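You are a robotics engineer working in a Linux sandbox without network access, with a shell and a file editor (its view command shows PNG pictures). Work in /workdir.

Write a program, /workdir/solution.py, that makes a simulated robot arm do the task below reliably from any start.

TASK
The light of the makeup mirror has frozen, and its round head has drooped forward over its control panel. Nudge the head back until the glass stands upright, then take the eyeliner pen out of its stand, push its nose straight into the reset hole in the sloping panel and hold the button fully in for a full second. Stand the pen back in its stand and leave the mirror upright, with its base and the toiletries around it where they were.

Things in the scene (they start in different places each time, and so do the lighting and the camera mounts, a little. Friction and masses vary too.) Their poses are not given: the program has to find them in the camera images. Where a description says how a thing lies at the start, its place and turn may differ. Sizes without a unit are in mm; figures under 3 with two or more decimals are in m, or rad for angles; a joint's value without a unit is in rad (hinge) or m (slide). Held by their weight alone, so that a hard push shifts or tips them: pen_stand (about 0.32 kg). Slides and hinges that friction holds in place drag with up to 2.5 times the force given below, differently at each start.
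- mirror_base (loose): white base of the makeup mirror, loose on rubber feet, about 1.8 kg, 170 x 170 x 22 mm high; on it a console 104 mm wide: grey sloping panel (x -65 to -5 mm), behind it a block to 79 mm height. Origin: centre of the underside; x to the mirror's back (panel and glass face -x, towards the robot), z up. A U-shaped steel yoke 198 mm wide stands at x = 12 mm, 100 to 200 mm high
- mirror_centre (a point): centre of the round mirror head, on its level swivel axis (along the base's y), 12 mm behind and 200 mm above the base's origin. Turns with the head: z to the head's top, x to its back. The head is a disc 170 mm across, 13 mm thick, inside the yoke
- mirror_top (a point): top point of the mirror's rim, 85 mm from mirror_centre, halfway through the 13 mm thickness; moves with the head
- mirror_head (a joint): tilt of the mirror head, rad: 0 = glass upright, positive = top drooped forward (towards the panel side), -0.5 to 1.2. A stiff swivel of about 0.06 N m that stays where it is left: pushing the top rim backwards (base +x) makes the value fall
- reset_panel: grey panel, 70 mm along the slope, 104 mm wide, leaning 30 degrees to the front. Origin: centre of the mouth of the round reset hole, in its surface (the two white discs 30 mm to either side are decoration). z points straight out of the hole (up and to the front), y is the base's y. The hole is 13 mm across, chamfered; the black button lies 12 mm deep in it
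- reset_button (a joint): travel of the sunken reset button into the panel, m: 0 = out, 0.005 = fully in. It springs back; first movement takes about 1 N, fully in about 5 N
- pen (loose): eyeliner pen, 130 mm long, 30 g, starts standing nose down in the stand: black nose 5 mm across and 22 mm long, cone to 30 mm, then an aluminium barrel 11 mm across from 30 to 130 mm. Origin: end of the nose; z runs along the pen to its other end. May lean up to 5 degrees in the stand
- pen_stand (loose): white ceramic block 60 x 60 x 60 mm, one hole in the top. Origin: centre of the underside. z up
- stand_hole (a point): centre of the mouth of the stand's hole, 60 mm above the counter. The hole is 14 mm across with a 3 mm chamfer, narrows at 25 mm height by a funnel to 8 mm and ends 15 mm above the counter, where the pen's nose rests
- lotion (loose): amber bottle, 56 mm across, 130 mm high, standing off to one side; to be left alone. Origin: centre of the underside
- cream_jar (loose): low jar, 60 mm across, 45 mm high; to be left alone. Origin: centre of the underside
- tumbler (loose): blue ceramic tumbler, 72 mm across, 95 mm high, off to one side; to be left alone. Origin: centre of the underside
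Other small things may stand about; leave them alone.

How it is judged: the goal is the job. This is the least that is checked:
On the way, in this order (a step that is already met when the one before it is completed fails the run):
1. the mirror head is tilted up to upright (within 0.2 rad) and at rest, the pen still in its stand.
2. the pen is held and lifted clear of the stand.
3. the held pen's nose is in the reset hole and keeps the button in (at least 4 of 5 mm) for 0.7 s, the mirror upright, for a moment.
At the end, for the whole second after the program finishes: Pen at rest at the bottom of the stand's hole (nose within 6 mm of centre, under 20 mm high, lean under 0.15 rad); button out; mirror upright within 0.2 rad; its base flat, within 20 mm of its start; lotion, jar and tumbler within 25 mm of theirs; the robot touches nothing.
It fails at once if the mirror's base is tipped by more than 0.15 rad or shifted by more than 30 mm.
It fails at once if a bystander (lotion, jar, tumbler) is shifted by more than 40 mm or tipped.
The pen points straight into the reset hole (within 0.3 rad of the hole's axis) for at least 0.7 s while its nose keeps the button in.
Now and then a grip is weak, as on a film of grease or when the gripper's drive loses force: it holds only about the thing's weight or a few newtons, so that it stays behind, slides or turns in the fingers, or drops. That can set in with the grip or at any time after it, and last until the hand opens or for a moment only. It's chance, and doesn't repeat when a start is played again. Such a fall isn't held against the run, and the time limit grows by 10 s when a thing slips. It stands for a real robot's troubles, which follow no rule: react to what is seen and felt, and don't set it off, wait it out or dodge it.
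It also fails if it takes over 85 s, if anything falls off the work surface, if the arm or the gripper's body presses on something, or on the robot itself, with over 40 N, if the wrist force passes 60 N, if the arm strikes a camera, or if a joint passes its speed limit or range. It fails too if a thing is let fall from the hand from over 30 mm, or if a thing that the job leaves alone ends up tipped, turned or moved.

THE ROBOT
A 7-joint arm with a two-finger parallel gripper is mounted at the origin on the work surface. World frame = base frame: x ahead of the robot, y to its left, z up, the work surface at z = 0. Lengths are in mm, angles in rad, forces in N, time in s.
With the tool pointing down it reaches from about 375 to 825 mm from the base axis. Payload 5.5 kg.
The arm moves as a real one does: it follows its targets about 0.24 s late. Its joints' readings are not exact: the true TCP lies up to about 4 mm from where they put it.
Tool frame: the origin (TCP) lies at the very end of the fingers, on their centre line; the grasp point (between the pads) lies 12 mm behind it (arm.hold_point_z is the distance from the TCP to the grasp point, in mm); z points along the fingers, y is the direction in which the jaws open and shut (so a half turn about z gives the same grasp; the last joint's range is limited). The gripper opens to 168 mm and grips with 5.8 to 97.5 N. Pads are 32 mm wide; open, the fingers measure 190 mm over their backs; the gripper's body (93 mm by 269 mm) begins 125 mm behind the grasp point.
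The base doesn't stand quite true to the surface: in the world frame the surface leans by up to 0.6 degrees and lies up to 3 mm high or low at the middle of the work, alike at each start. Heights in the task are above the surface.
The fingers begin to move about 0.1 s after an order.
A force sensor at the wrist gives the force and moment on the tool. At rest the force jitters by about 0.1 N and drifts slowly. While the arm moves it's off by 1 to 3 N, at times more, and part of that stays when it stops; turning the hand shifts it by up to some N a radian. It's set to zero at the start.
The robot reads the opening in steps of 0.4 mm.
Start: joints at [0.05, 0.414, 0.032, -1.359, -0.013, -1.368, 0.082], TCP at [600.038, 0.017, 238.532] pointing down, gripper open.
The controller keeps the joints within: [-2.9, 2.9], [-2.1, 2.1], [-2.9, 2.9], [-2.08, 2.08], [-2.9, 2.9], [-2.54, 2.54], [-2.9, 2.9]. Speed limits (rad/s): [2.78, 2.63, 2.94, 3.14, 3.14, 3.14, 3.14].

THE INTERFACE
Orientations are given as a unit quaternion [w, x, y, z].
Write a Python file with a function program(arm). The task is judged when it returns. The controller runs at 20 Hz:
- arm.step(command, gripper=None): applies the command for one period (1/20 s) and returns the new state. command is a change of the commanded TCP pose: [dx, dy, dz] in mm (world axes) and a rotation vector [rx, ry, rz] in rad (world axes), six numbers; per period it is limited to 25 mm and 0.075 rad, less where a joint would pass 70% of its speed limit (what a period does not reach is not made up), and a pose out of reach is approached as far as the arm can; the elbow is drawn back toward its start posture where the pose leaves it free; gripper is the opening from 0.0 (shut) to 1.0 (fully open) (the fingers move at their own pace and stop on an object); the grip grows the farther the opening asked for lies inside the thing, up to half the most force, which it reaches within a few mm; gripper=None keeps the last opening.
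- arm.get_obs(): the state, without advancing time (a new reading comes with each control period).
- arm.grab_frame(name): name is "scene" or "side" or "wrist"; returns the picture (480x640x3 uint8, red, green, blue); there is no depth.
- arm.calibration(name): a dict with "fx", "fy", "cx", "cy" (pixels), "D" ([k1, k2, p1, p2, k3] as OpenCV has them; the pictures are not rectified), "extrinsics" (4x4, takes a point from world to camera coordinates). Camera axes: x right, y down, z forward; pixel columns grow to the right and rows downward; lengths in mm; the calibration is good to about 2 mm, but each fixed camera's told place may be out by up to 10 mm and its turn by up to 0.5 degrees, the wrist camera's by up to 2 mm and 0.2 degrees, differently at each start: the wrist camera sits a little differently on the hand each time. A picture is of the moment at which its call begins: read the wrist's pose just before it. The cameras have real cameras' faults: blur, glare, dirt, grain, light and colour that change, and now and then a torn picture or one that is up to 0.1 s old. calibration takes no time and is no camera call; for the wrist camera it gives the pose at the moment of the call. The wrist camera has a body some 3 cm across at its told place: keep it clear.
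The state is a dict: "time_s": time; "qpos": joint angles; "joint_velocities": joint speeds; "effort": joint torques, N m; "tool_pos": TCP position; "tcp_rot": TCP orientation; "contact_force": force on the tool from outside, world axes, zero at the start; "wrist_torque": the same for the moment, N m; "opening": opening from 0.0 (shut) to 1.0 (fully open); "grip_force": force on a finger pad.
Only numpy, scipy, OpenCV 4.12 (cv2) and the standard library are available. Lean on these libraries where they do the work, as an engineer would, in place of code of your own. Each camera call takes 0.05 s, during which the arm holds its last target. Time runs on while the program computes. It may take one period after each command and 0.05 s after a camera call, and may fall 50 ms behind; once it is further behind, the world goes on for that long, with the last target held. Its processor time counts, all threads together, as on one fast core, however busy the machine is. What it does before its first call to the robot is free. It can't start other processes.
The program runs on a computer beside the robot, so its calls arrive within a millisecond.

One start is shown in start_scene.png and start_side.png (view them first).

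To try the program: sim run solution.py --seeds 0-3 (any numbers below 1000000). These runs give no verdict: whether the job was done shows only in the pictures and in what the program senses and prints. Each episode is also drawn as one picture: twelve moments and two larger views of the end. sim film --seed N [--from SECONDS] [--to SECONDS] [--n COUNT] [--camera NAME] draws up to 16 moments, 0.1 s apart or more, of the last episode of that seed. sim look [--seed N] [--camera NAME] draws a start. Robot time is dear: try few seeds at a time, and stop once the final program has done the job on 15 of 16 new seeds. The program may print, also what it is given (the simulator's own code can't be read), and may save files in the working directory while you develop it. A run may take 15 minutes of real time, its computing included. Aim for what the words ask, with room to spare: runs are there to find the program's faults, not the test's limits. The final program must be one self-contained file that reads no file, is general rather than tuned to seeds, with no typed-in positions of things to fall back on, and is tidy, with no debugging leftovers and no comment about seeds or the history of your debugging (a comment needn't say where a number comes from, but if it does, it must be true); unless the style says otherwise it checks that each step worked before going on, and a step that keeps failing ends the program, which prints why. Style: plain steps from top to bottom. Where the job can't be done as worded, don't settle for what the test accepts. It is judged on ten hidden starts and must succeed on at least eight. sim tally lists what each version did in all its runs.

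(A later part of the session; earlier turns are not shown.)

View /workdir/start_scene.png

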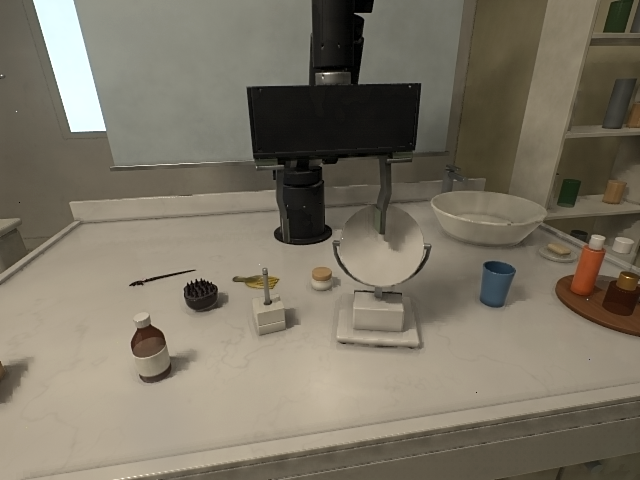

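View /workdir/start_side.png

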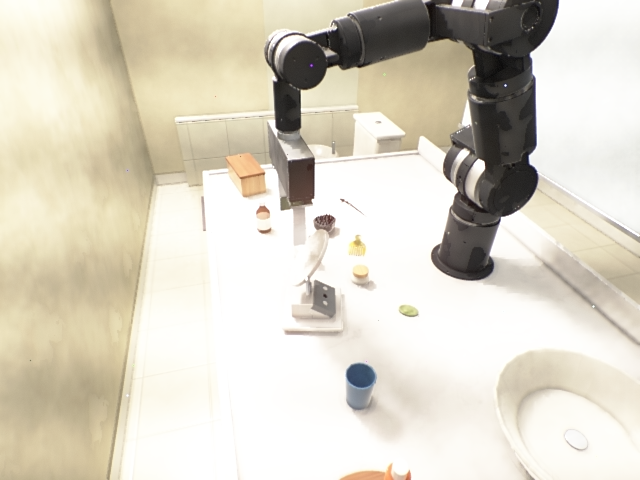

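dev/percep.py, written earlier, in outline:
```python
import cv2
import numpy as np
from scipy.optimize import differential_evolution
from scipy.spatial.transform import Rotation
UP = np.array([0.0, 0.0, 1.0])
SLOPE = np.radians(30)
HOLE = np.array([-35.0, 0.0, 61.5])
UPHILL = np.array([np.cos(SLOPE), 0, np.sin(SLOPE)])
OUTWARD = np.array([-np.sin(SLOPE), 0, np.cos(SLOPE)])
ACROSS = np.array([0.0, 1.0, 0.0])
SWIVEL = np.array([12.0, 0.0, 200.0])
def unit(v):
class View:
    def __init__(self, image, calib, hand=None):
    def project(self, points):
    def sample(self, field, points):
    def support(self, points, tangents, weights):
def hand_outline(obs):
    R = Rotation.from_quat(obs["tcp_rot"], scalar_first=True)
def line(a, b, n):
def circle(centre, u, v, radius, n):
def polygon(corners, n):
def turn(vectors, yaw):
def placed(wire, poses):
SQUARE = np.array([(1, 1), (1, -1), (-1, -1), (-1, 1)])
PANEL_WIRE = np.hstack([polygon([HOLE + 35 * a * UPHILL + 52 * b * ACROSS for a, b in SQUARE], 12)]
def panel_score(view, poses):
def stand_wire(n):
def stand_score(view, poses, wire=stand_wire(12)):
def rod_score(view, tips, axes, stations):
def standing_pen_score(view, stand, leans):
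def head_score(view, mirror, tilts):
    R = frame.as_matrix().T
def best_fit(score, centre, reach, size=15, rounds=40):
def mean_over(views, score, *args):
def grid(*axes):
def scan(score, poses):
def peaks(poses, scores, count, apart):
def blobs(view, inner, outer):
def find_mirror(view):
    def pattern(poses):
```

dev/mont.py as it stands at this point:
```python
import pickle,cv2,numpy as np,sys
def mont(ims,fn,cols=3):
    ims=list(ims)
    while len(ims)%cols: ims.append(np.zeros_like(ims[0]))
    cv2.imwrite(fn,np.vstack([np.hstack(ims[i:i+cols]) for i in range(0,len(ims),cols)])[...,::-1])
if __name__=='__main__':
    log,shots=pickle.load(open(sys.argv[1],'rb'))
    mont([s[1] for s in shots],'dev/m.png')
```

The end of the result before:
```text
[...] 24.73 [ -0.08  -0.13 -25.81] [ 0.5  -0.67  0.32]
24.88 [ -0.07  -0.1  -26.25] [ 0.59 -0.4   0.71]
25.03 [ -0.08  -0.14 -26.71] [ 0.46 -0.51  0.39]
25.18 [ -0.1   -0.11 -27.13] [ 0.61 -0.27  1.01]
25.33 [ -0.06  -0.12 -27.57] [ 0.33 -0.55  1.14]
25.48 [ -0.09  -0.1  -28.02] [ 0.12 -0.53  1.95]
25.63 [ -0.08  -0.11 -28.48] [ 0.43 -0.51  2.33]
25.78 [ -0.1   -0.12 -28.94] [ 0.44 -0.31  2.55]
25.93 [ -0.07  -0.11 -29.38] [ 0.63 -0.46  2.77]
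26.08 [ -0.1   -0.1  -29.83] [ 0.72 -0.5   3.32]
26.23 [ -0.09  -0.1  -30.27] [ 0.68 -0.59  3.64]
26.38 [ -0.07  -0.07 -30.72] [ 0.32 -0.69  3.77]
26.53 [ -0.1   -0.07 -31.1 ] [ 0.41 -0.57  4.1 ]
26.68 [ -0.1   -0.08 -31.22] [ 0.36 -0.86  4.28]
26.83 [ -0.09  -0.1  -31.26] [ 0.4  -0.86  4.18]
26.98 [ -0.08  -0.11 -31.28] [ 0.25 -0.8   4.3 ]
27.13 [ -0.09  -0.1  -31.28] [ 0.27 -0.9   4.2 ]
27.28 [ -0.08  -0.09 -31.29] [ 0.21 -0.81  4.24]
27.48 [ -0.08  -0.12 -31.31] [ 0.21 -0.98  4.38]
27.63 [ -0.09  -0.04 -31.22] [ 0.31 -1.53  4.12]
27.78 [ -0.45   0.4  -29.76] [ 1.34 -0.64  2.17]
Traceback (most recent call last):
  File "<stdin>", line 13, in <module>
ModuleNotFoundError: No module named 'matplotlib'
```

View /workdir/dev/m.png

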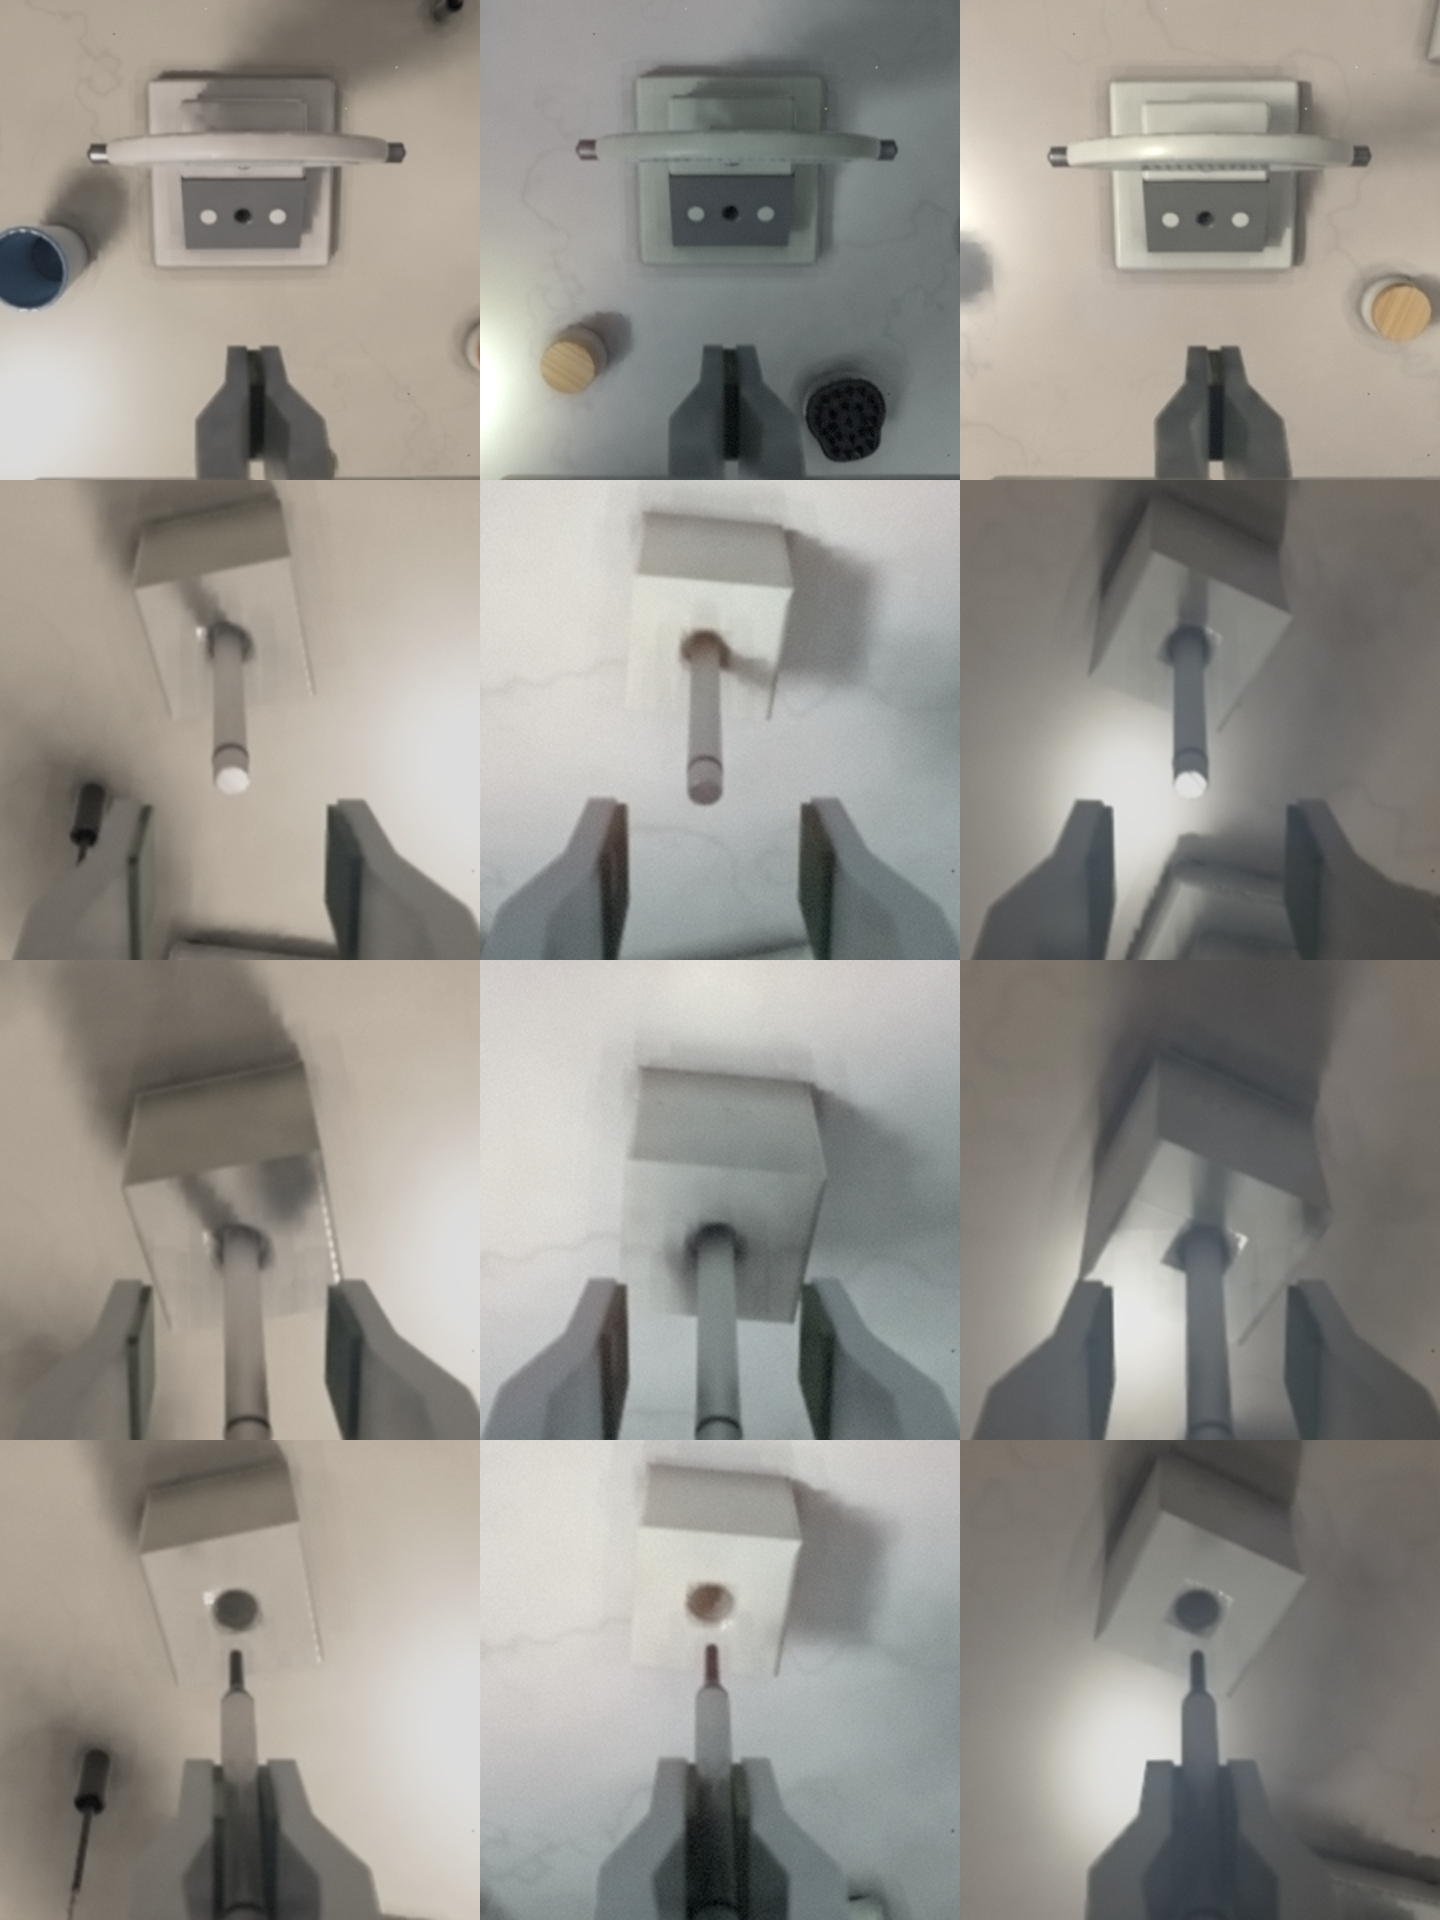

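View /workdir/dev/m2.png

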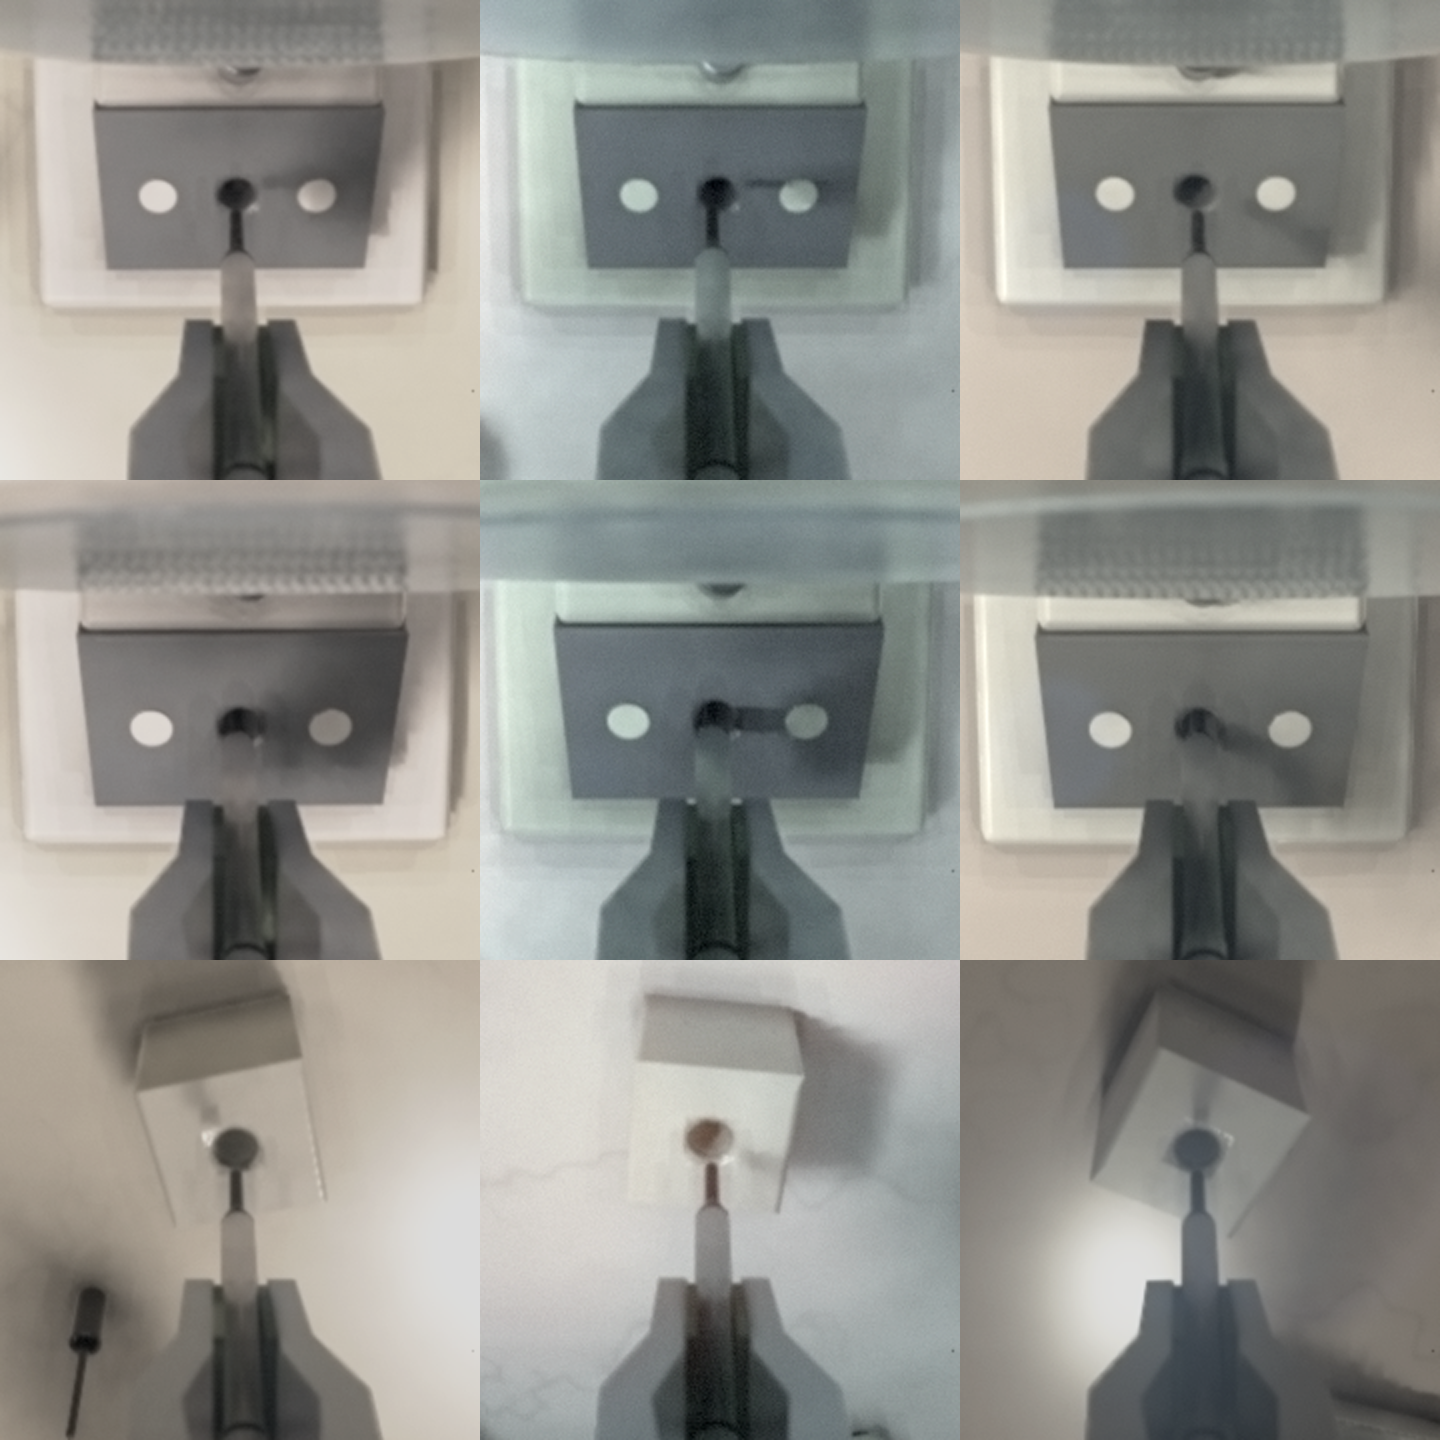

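```bash
cd /workdir/dev; cat > t2.py <<'E'
import pickle
from percep import *
from mont import mont
from scipy.optimize import least_squares
np.set_printoptions(precision=2,suppress=True,linewidth=170)
ims=[]
for t,m,st in ((63477,[610,198,0,-.19],[652,-130.7,-1,.22]),(21218,[603,-118,0,.3],[560,214,0,1.48]),(32447,[603.5,141.5,0,-.32],[656,-126,-2,1.12])):
    log,sh=pickle.load(open(f'log_{t}.pkl','rb'))
    W=[View(s[1],s[2],hand_outline(s[3])) for s in sh if s[0]=='wrist']
    obs={}
    for i in (1,3,8,9,10):
        v=W[i];p,q=best_fit(mean_over([v],panel_score),m,[8,8,12,.05],20,60)
        c=[];g=np.exp(v.grey)
        for y in (30,-30):
            u=v.project(placed(np.array([[HOLE+y*ACROSS],[UP]]),p[None])[0][0,0]);r=int(10*433/np.linalg.norm(v.eye-p[:3]-[0,0,60]))+1
            x0,y0=np.int32(u.round());w=cv2.resize(g[y0-r:y0+r+1,x0-r:x0+r+1],None,fx=8,fy=8,interpolation=cv2.INTER_CUBIC)
            k=w>(np.percentile(w,85)+np.percentile(w,25))/2;yy,xx=np.nonzero(k);c.append([x0-r+(xx.mean()+.5)/8-.5,y0-r+(yy.mean()+.5)/8-.5])
            d=2*np.sqrt(k.sum()/64/np.pi)/433*np.linalg.norm(v.eye-p[:3]-[-35,0,60])
        obs[i]=np.array(c)
        f=lambda x,i:(W[i].project(placed(np.array([[HOLE+30*ACROSS,HOLE-30*ACROSS],[UP,UP]]),x[None])[0][0])-obs[i]).ravel()
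        print(i,p,round(q,2),'discs',least_squares(f,p,args=(i,)).x,round(d,1),'eye',v.eye)
    for S in ((1,3),(3,8),(1,8),(8,10)):
        r=least_squares(lambda x:np.concatenate([f(x,i) for i in S]),p);print(S,r.x,r.fun)
    for S in ((0,),(1,),(4,),(5,),(7,),(11,),(0,1),(0,4),(1,4),(4,5),(0,1,4)):
        p,q=best_fit(mean_over([W[i] for i in S],stand_score),st,[9,9,12,.05],20,60);print('stand',S,p,round(q,2))
    for n,j in (('scene',2),('side',1)):
        s=[s for s in sh if s[0]==n][j];v=View(s[1],s[2]);u=np.int32(v.project(np.array(st[:3])+[0,0,100]))
        ims.append(cv2.resize(v.image[u[1]-70:u[1]+70,u[0]-70:u[0]+70],(560,560),interpolation=cv2.INTER_CUBIC))
mont(ims[::2]+ims[1::2],'m.png')
E
python3 t2.py
```

View /workdir/dev/m.png

```text
1 [611.15 195.12   8.23  -0.2 ] 0.98 discs [612.24 197.42   3.16  -0.19] 14.5 eye [405.66   6.21 640.67]
3 [610.76 198.8   -4.06  -0.19] 0.88 discs [610.66 198.71  -1.23  -0.19] 13.6 eye [605.84 203.02 566.3 ]
8 [609.86 198.09  -1.87  -0.19] 0.96 discs [609.49 198.19  -3.31  -0.2 ] 13.7 eye [587.02 210.01 388.02]
9 [610.02 197.8   -1.2   -0.19] 0.89 discs [609.99 197.87  -0.22  -0.19] 13.0 eye [603.51 206.48 349.04]
10 [609.93 197.86  -2.94  -0.19] 0.94 discs [610.06 197.91  -1.98  -0.19] 13.8 eye [567.54 212.89 410.48]
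(1, 3) [611.44 198.16   3.12  -0.19] [-0.56  0.57 -0.56  0.57  0.13 -0.55  0.59 -0.55]
(3, 8) [609.8  198.35  -3.67  -0.19] [ 0.35  0.37  0.09  0.75 -0.11 -0.25 -0.18 -0.5 ]
(1, 8) [610.25 198.04   3.42  -0.2 ] [-0.77  1.13 -0.82  1.47 -0.54 -0.67  1.12 -0.84]
(8, 10) [609.79 198.07  -1.74  -0.19] [ 0.11 -0.19  0.5  -0.51 -0.34  0.2  -0.3   0.54]
stand (0,) [ 651.62 -132.93  -12.54    0.23] 0.7
stand (1,) [ 653.25 -132.73   -9.16    0.22] 0.66
stand (4,) [ 655.06 -125.94  -12.99    0.2 ] 0.61
stand (5,) [ 654.86 -131.83   -0.97    0.23] 0.58
stand (7,) [ 655.1  -125.4   -12.97    0.21] 0.67
stand (11,) [ 655.92 -129.24   -5.14    0.21] 0.67
stand (0, 1) [ 652.08 -131.92   -7.3     0.22] 0.67
stand (0, 4) [ 653.43 -130.42   -3.47    0.21] 0.57
stand (1, 4) [ 653.96 -131.     -3.33    0.23] 0.5
stand (4, 5) [ 654.1  -129.11   -5.98    0.23] 0.56
stand (0, 1, 4) [ 652.98 -130.75   -3.19    0.21] 0.53
1 [ 601.35 -115.      5.3     0.3 ] 0.85 discs [ 603.43 -117.22   -3.53    0.3 ] 13.9 eye [405.66   6.21 640.69]
3 [ 605.04 -118.14    1.57    0.3 ] 0.9 discs [ 603.92 -118.46   -2.      0.3 ] 13.3 eye [ 593.49 -111.42  560.9 ]
8 [ 602.88 -118.95   -4.42    0.3 ] 0.89 discs [ 602.83 -119.08   -3.71    0.29] 13.1 eye [ 577.82 -119.11  383.99]
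9 [ 603.03 -118.4    -3.84    0.3 ] 0.92 discs [ 602.91 -117.95   -4.83    0.3 ] 13.3 eye [ 592.04 -115.33  348.04]
10 [ 603.27 -118.93   -5.11    0.3 ] 0.91 discs [ 603.28 -118.67   -3.61    0.3 ] 13.6 eye [ 558.64 -125.27  408.4 ]
(1, 3) [ 603.88 -118.25   -5.86    0.3 ] [ 0.44  0.12  0.28  0.17 -0.04 -0.2  -0.44 -0.21]
(3, 8) [ 603.12 -118.93   -4.26    0.29] [ 0.06  0.51 -0.2   0.88  0.11 -0.34 -0.01 -0.58]
(1, 8) [ 602.99 -118.7    -4.1     0.29] [ 0.75  0.31  0.83  0.64 -0.29 -0.28 -0.37 -0.47]
(8, 10) [ 603.04 -118.87   -2.72    0.29] [-0.07 -0.12  0.19 -0.51 -0.16  0.13  0.03  0.54]
stand (0,) [558.24 219.39 -11.04   1.47] 0.57
stand (1,) [562.01 216.7   -5.5    1.47] 0.57
stand (4,) [557.22 210.81  -3.65   1.47] 0.62
stand (5,) [556.47 210.65  -3.02   1.45] 0.63
stand (7,) [555.17 209.41  -9.37   1.45] 0.68
stand (11,) [554.93 208.82 -10.67   1.44] 0.64
stand (0, 1) [560.63 215.4   -1.     1.47] 0.55
stand (0, 4) [560.23 214.18   3.31   1.48] 0.41
stand (1, 4) [557.19 213.74   2.61   1.49] 0.51
stand (4, 5) [557.02 211.22  -2.41   1.48] 0.61
stand (0, 1, 4) [560.08 214.09   2.85   1.48] 0.46
1 [604.3  138.11   6.68  -0.32] 0.89 discs [605.2  139.62   2.91  -0.32] 13.9 eye [405.64   6.19 640.68]
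3 [603.56 141.48  -1.4   -0.32] 0.87 discs [603.31 141.67  -1.84  -0.32] 13.4 eye [601.84 147.85 558.96]
8 [602.78 141.94  -3.36  -0.32] 0.83 discs [602.79 142.04  -1.79  -0.32] 13.4 eye [580.32 156.22 382.24]
9 [602.75 141.7   -2.42  -0.32] 0.87 discs [602.83 141.92  -1.54  -0.32] 12.9 eye [597.67 150.92 346.24]
10 [602.58 141.45  -4.16  -0.32] 0.86 discs [602.77 141.5   -1.79  -0.32] 13.7 eye [563.2  162.19 408.74]
(1, 3) [604.21 140.78   3.1   -0.32] [-0.91  0.67 -0.88  0.66  0.24 -0.76  0.79 -0.72]
(3, 8) [602.92 141.93  -2.48  -0.32] [-0.04  0.39 -0.12  0.34  0.14 -0.26 -0.03 -0.22]
(1, 8) [603.44 141.56   2.32  -0.32] [-1.31  1.41 -1.3   1.33 -0.1  -0.93  0.96 -0.87]
(8, 10) [602.78 141.8   -1.56  -0.32] [ 0.24 -0.13  0.3  -0.04 -0.32  0.14 -0.27  0.05]
stand (0,) [ 655.16 -128.93  -13.22    1.12] 0.8
stand (1,) [ 656.01 -127.45   -5.84    1.11] 0.71
stand (4,) [ 659.18 -121.16  -10.15    1.11] 0.64
stand (5,) [ 659.44 -120.55  -10.29    1.11] 0.49
stand (7,) [ 659.16 -121.37   -8.57    1.11] 0.72
stand (11,) [ 659.01 -121.43   -9.05    1.11] 0.69
stand (0, 1) [ 655.63 -127.35   -5.58    1.12] 0.74
stand (0, 4) [ 658.72 -121.78   -8.26    1.13] 0.58
stand (1, 4) [ 655.87 -127.32   -5.64    1.12] 0.51
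stand (4, 5) [ 659.31 -121.04   -9.66    1.11] 0.55
stand (0, 1, 4) [ 655.73 -127.29   -5.76    1.12] 0.6
```

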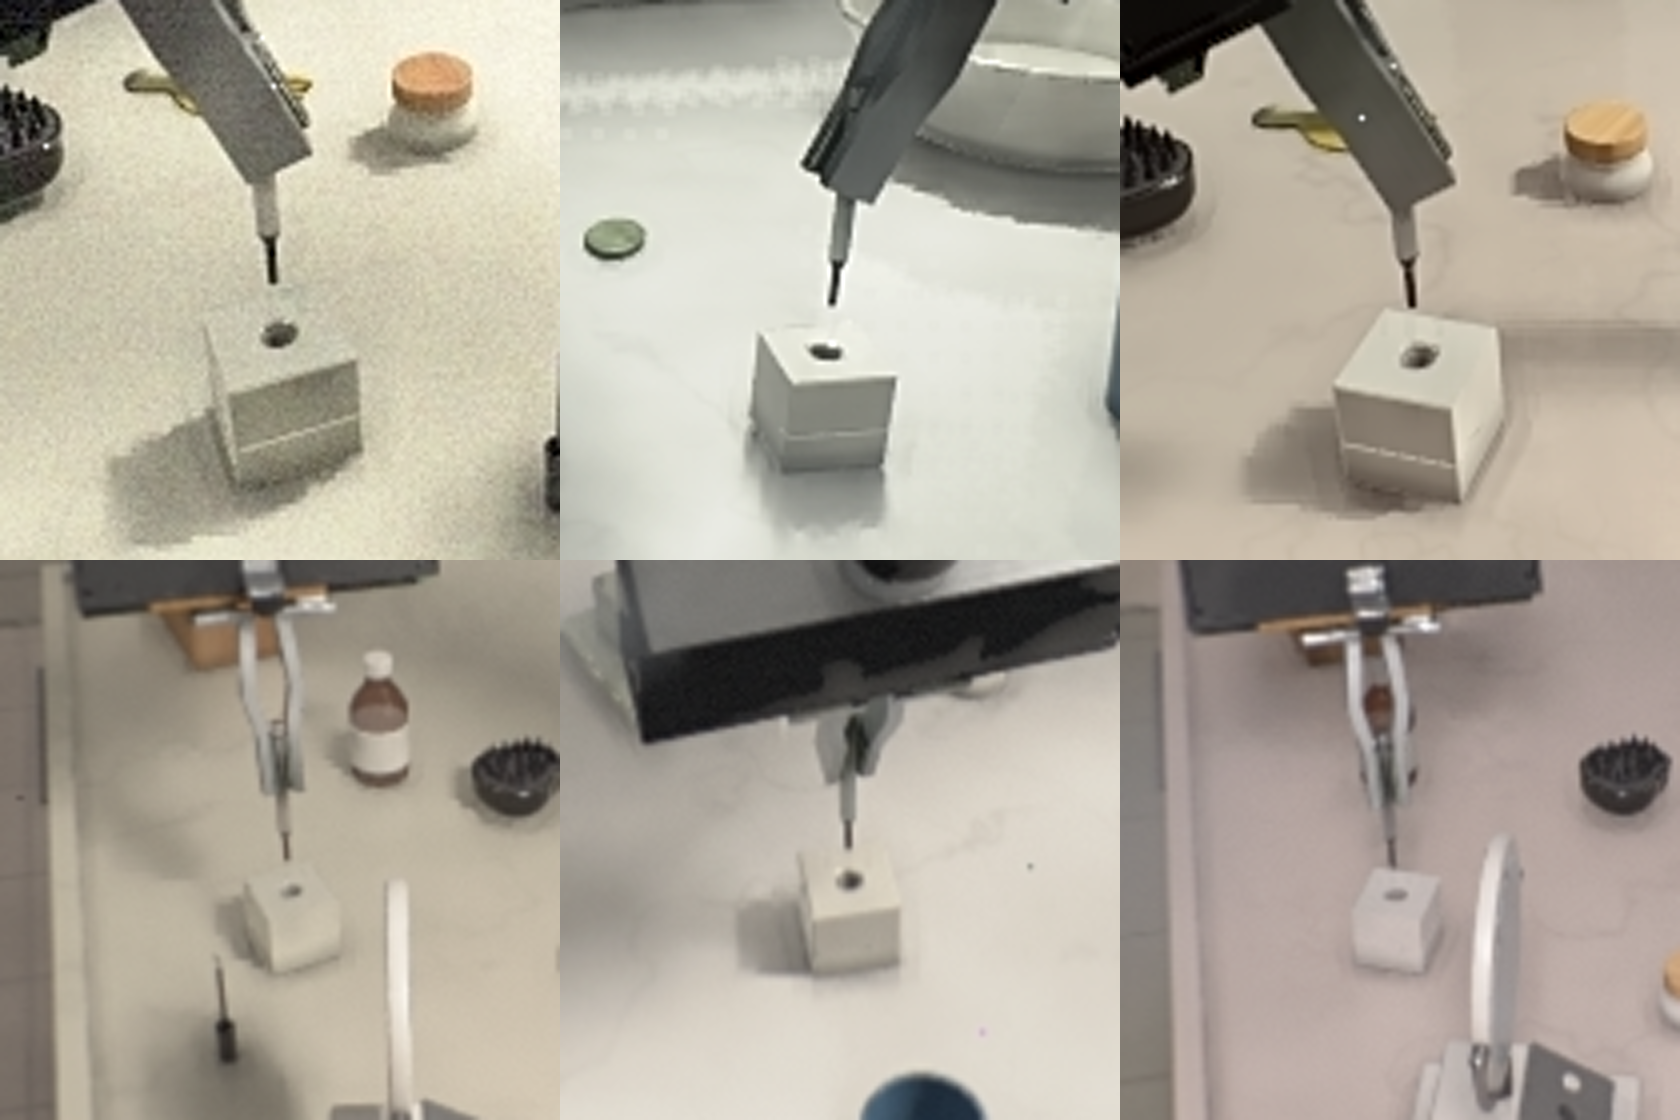

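```bash
cd /workdir/dev; cat > t3.py <<'E'
import pickle,time
from percep import *
from mont import mont
np.set_printoptions(precision=2,suppress=True,linewidth=170)
ims=[]
def dots(im,v,P,c,k=2):
    for u in v.project(P.reshape(-1,3)): cv2.circle(im,tuple(np.int32((u*k+(k-1)/2)*16)),12,c,-1,cv2.LINE_AA,4)
D=np.hstack([circle(HOLE + y * ACROSS, UPHILL, ACROSS, 6.8, 32) for y in (-30, 30)])
for t,m,st in ((63477,[610,198,-2,-.19],[652,-130.7,-1,.22]),(21218,[603,-118,-2,.3],[560,214,0,1.48]),(32447,[603.5,141.5,-2,-.32],[656,-126,-2,1.12])):
    log,sh=pickle.load(open(f'log_{t}.pkl','rb'))
    W=[View(s[1],s[2],hand_outline(s[3])) for s in sh if s[0]=='wrist']
    for i in (1,3,8,9,10):
        p,q=best_fit(lambda p:W[i].support(*placed(D,p),1.),m,[4,4,10,.05],20,60);print(i,p,round(q,2))
        if i==3: mm=p
    T=np.arange(-.1,.2,.02);v=W[3];print(T);print(head_score(v,mm,T))
    im=cv2.resize(v.image,None,fx=2,fy=2,interpolation=cv2.INTER_CUBIC)
    for e in(-6.5,6.5): dots(im,v,placed(circle(SWIVEL+[e,0,0],UP,ACROSS,85,80),mm[None])[0],(255,0,0))
    ims.append(im[100:400,360:960])
    s=[s for s in sh if s[0]=='side'][0];v=View(s[1],s[2]);print(head_score(v,mm,T))
    im=cv2.resize(v.image,None,fx=2,fy=2,interpolation=cv2.INTER_CUBIC)
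    for e in(-6.5,6.5): dots(im,v,placed(circle(SWIVEL+[e,0,0],UP,ACROSS,85,30),mm[None])[0],(255,0,0))
    u=np.int32(v.project(mm[:3]+[0,0,170])*2);ims.append(im[u[1]-150:u[1]+150,u[0]-300:u[0]+300])
mont(ims,'m.png',2)
E
python3 t3.py
```

View /workdir/dev/m.png

```text
1 [611.18 196.32   6.43  -0.19] 1.06
3 [610.74 198.53   1.76  -0.19] 1.06
8 [609.87 198.24   1.09  -0.19] 1.04
9 [610.05 197.91   1.    -0.19] 1.05
10 [609.97 197.9    0.73  -0.19] 1.06
[-0.1  -0.08 -0.06 -0.04 -0.02  0.    0.02  0.04  0.06  0.08  0.1   0.12  0.14  0.16  0.18  0.2 ]
[0.2  0.15 0.11 0.14 0.23 0.39 0.45 0.52 0.28 0.22 0.34 0.35 0.28 0.34 0.23 0.23]
[0.36 0.31 0.28 0.36 0.46 0.55 0.52 0.5  0.42 0.32 0.24 0.21 0.22 0.23 0.22 0.18]
1 [ 602.9  -116.69   -1.55    0.3 ] 1.04
3 [ 603.89 -118.41    1.31    0.3 ] 1.06
8 [ 602.92 -118.9    -1.68    0.29] 1.03
9 [ 603.11 -118.37   -1.39    0.3 ] 1.05
10 [ 603.1  -118.75   -1.33    0.3 ] 1.06
[-0.1  -0.08 -0.06 -0.04 -0.02  0.    0.02  0.04  0.06  0.08  0.1   0.12  0.14  0.16  0.18  0.2 ]
[0.27 0.13 0.06 0.07 0.13 0.18 0.21 0.4  0.41 0.35 0.31 0.38 0.28 0.15 0.15 0.1 ]
[0.33 0.32 0.33 0.36 0.39 0.42 0.43 0.41 0.38 0.32 0.25 0.19 0.15 0.12 0.11 0.1 ]
1 [604.43 139.07   5.19  -0.32] 1.06
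3 [603.66 141.68   1.86  -0.32] 1.06
8 [602.65 141.96  -0.3   -0.32] 1.04
9 [602.86 141.87  -0.05  -0.32] 1.06
10 [602.62 141.47  -0.27  -0.32] 1.06
[-0.1  -0.08 -0.06 -0.04 -0.02  0.    0.02  0.04  0.06  0.08  0.1   0.12  0.14  0.16  0.18  0.2 ]
[0.19 0.17 0.12 0.23 0.48 0.47 0.37 0.43 0.29 0.14 0.22 0.29 0.35 0.25 0.21 0.19]
[0.4  0.41 0.35 0.26 0.18 0.15 0.17 0.22 0.27 0.31 0.32 0.29 0.25 0.22 0.22 0.23]
```

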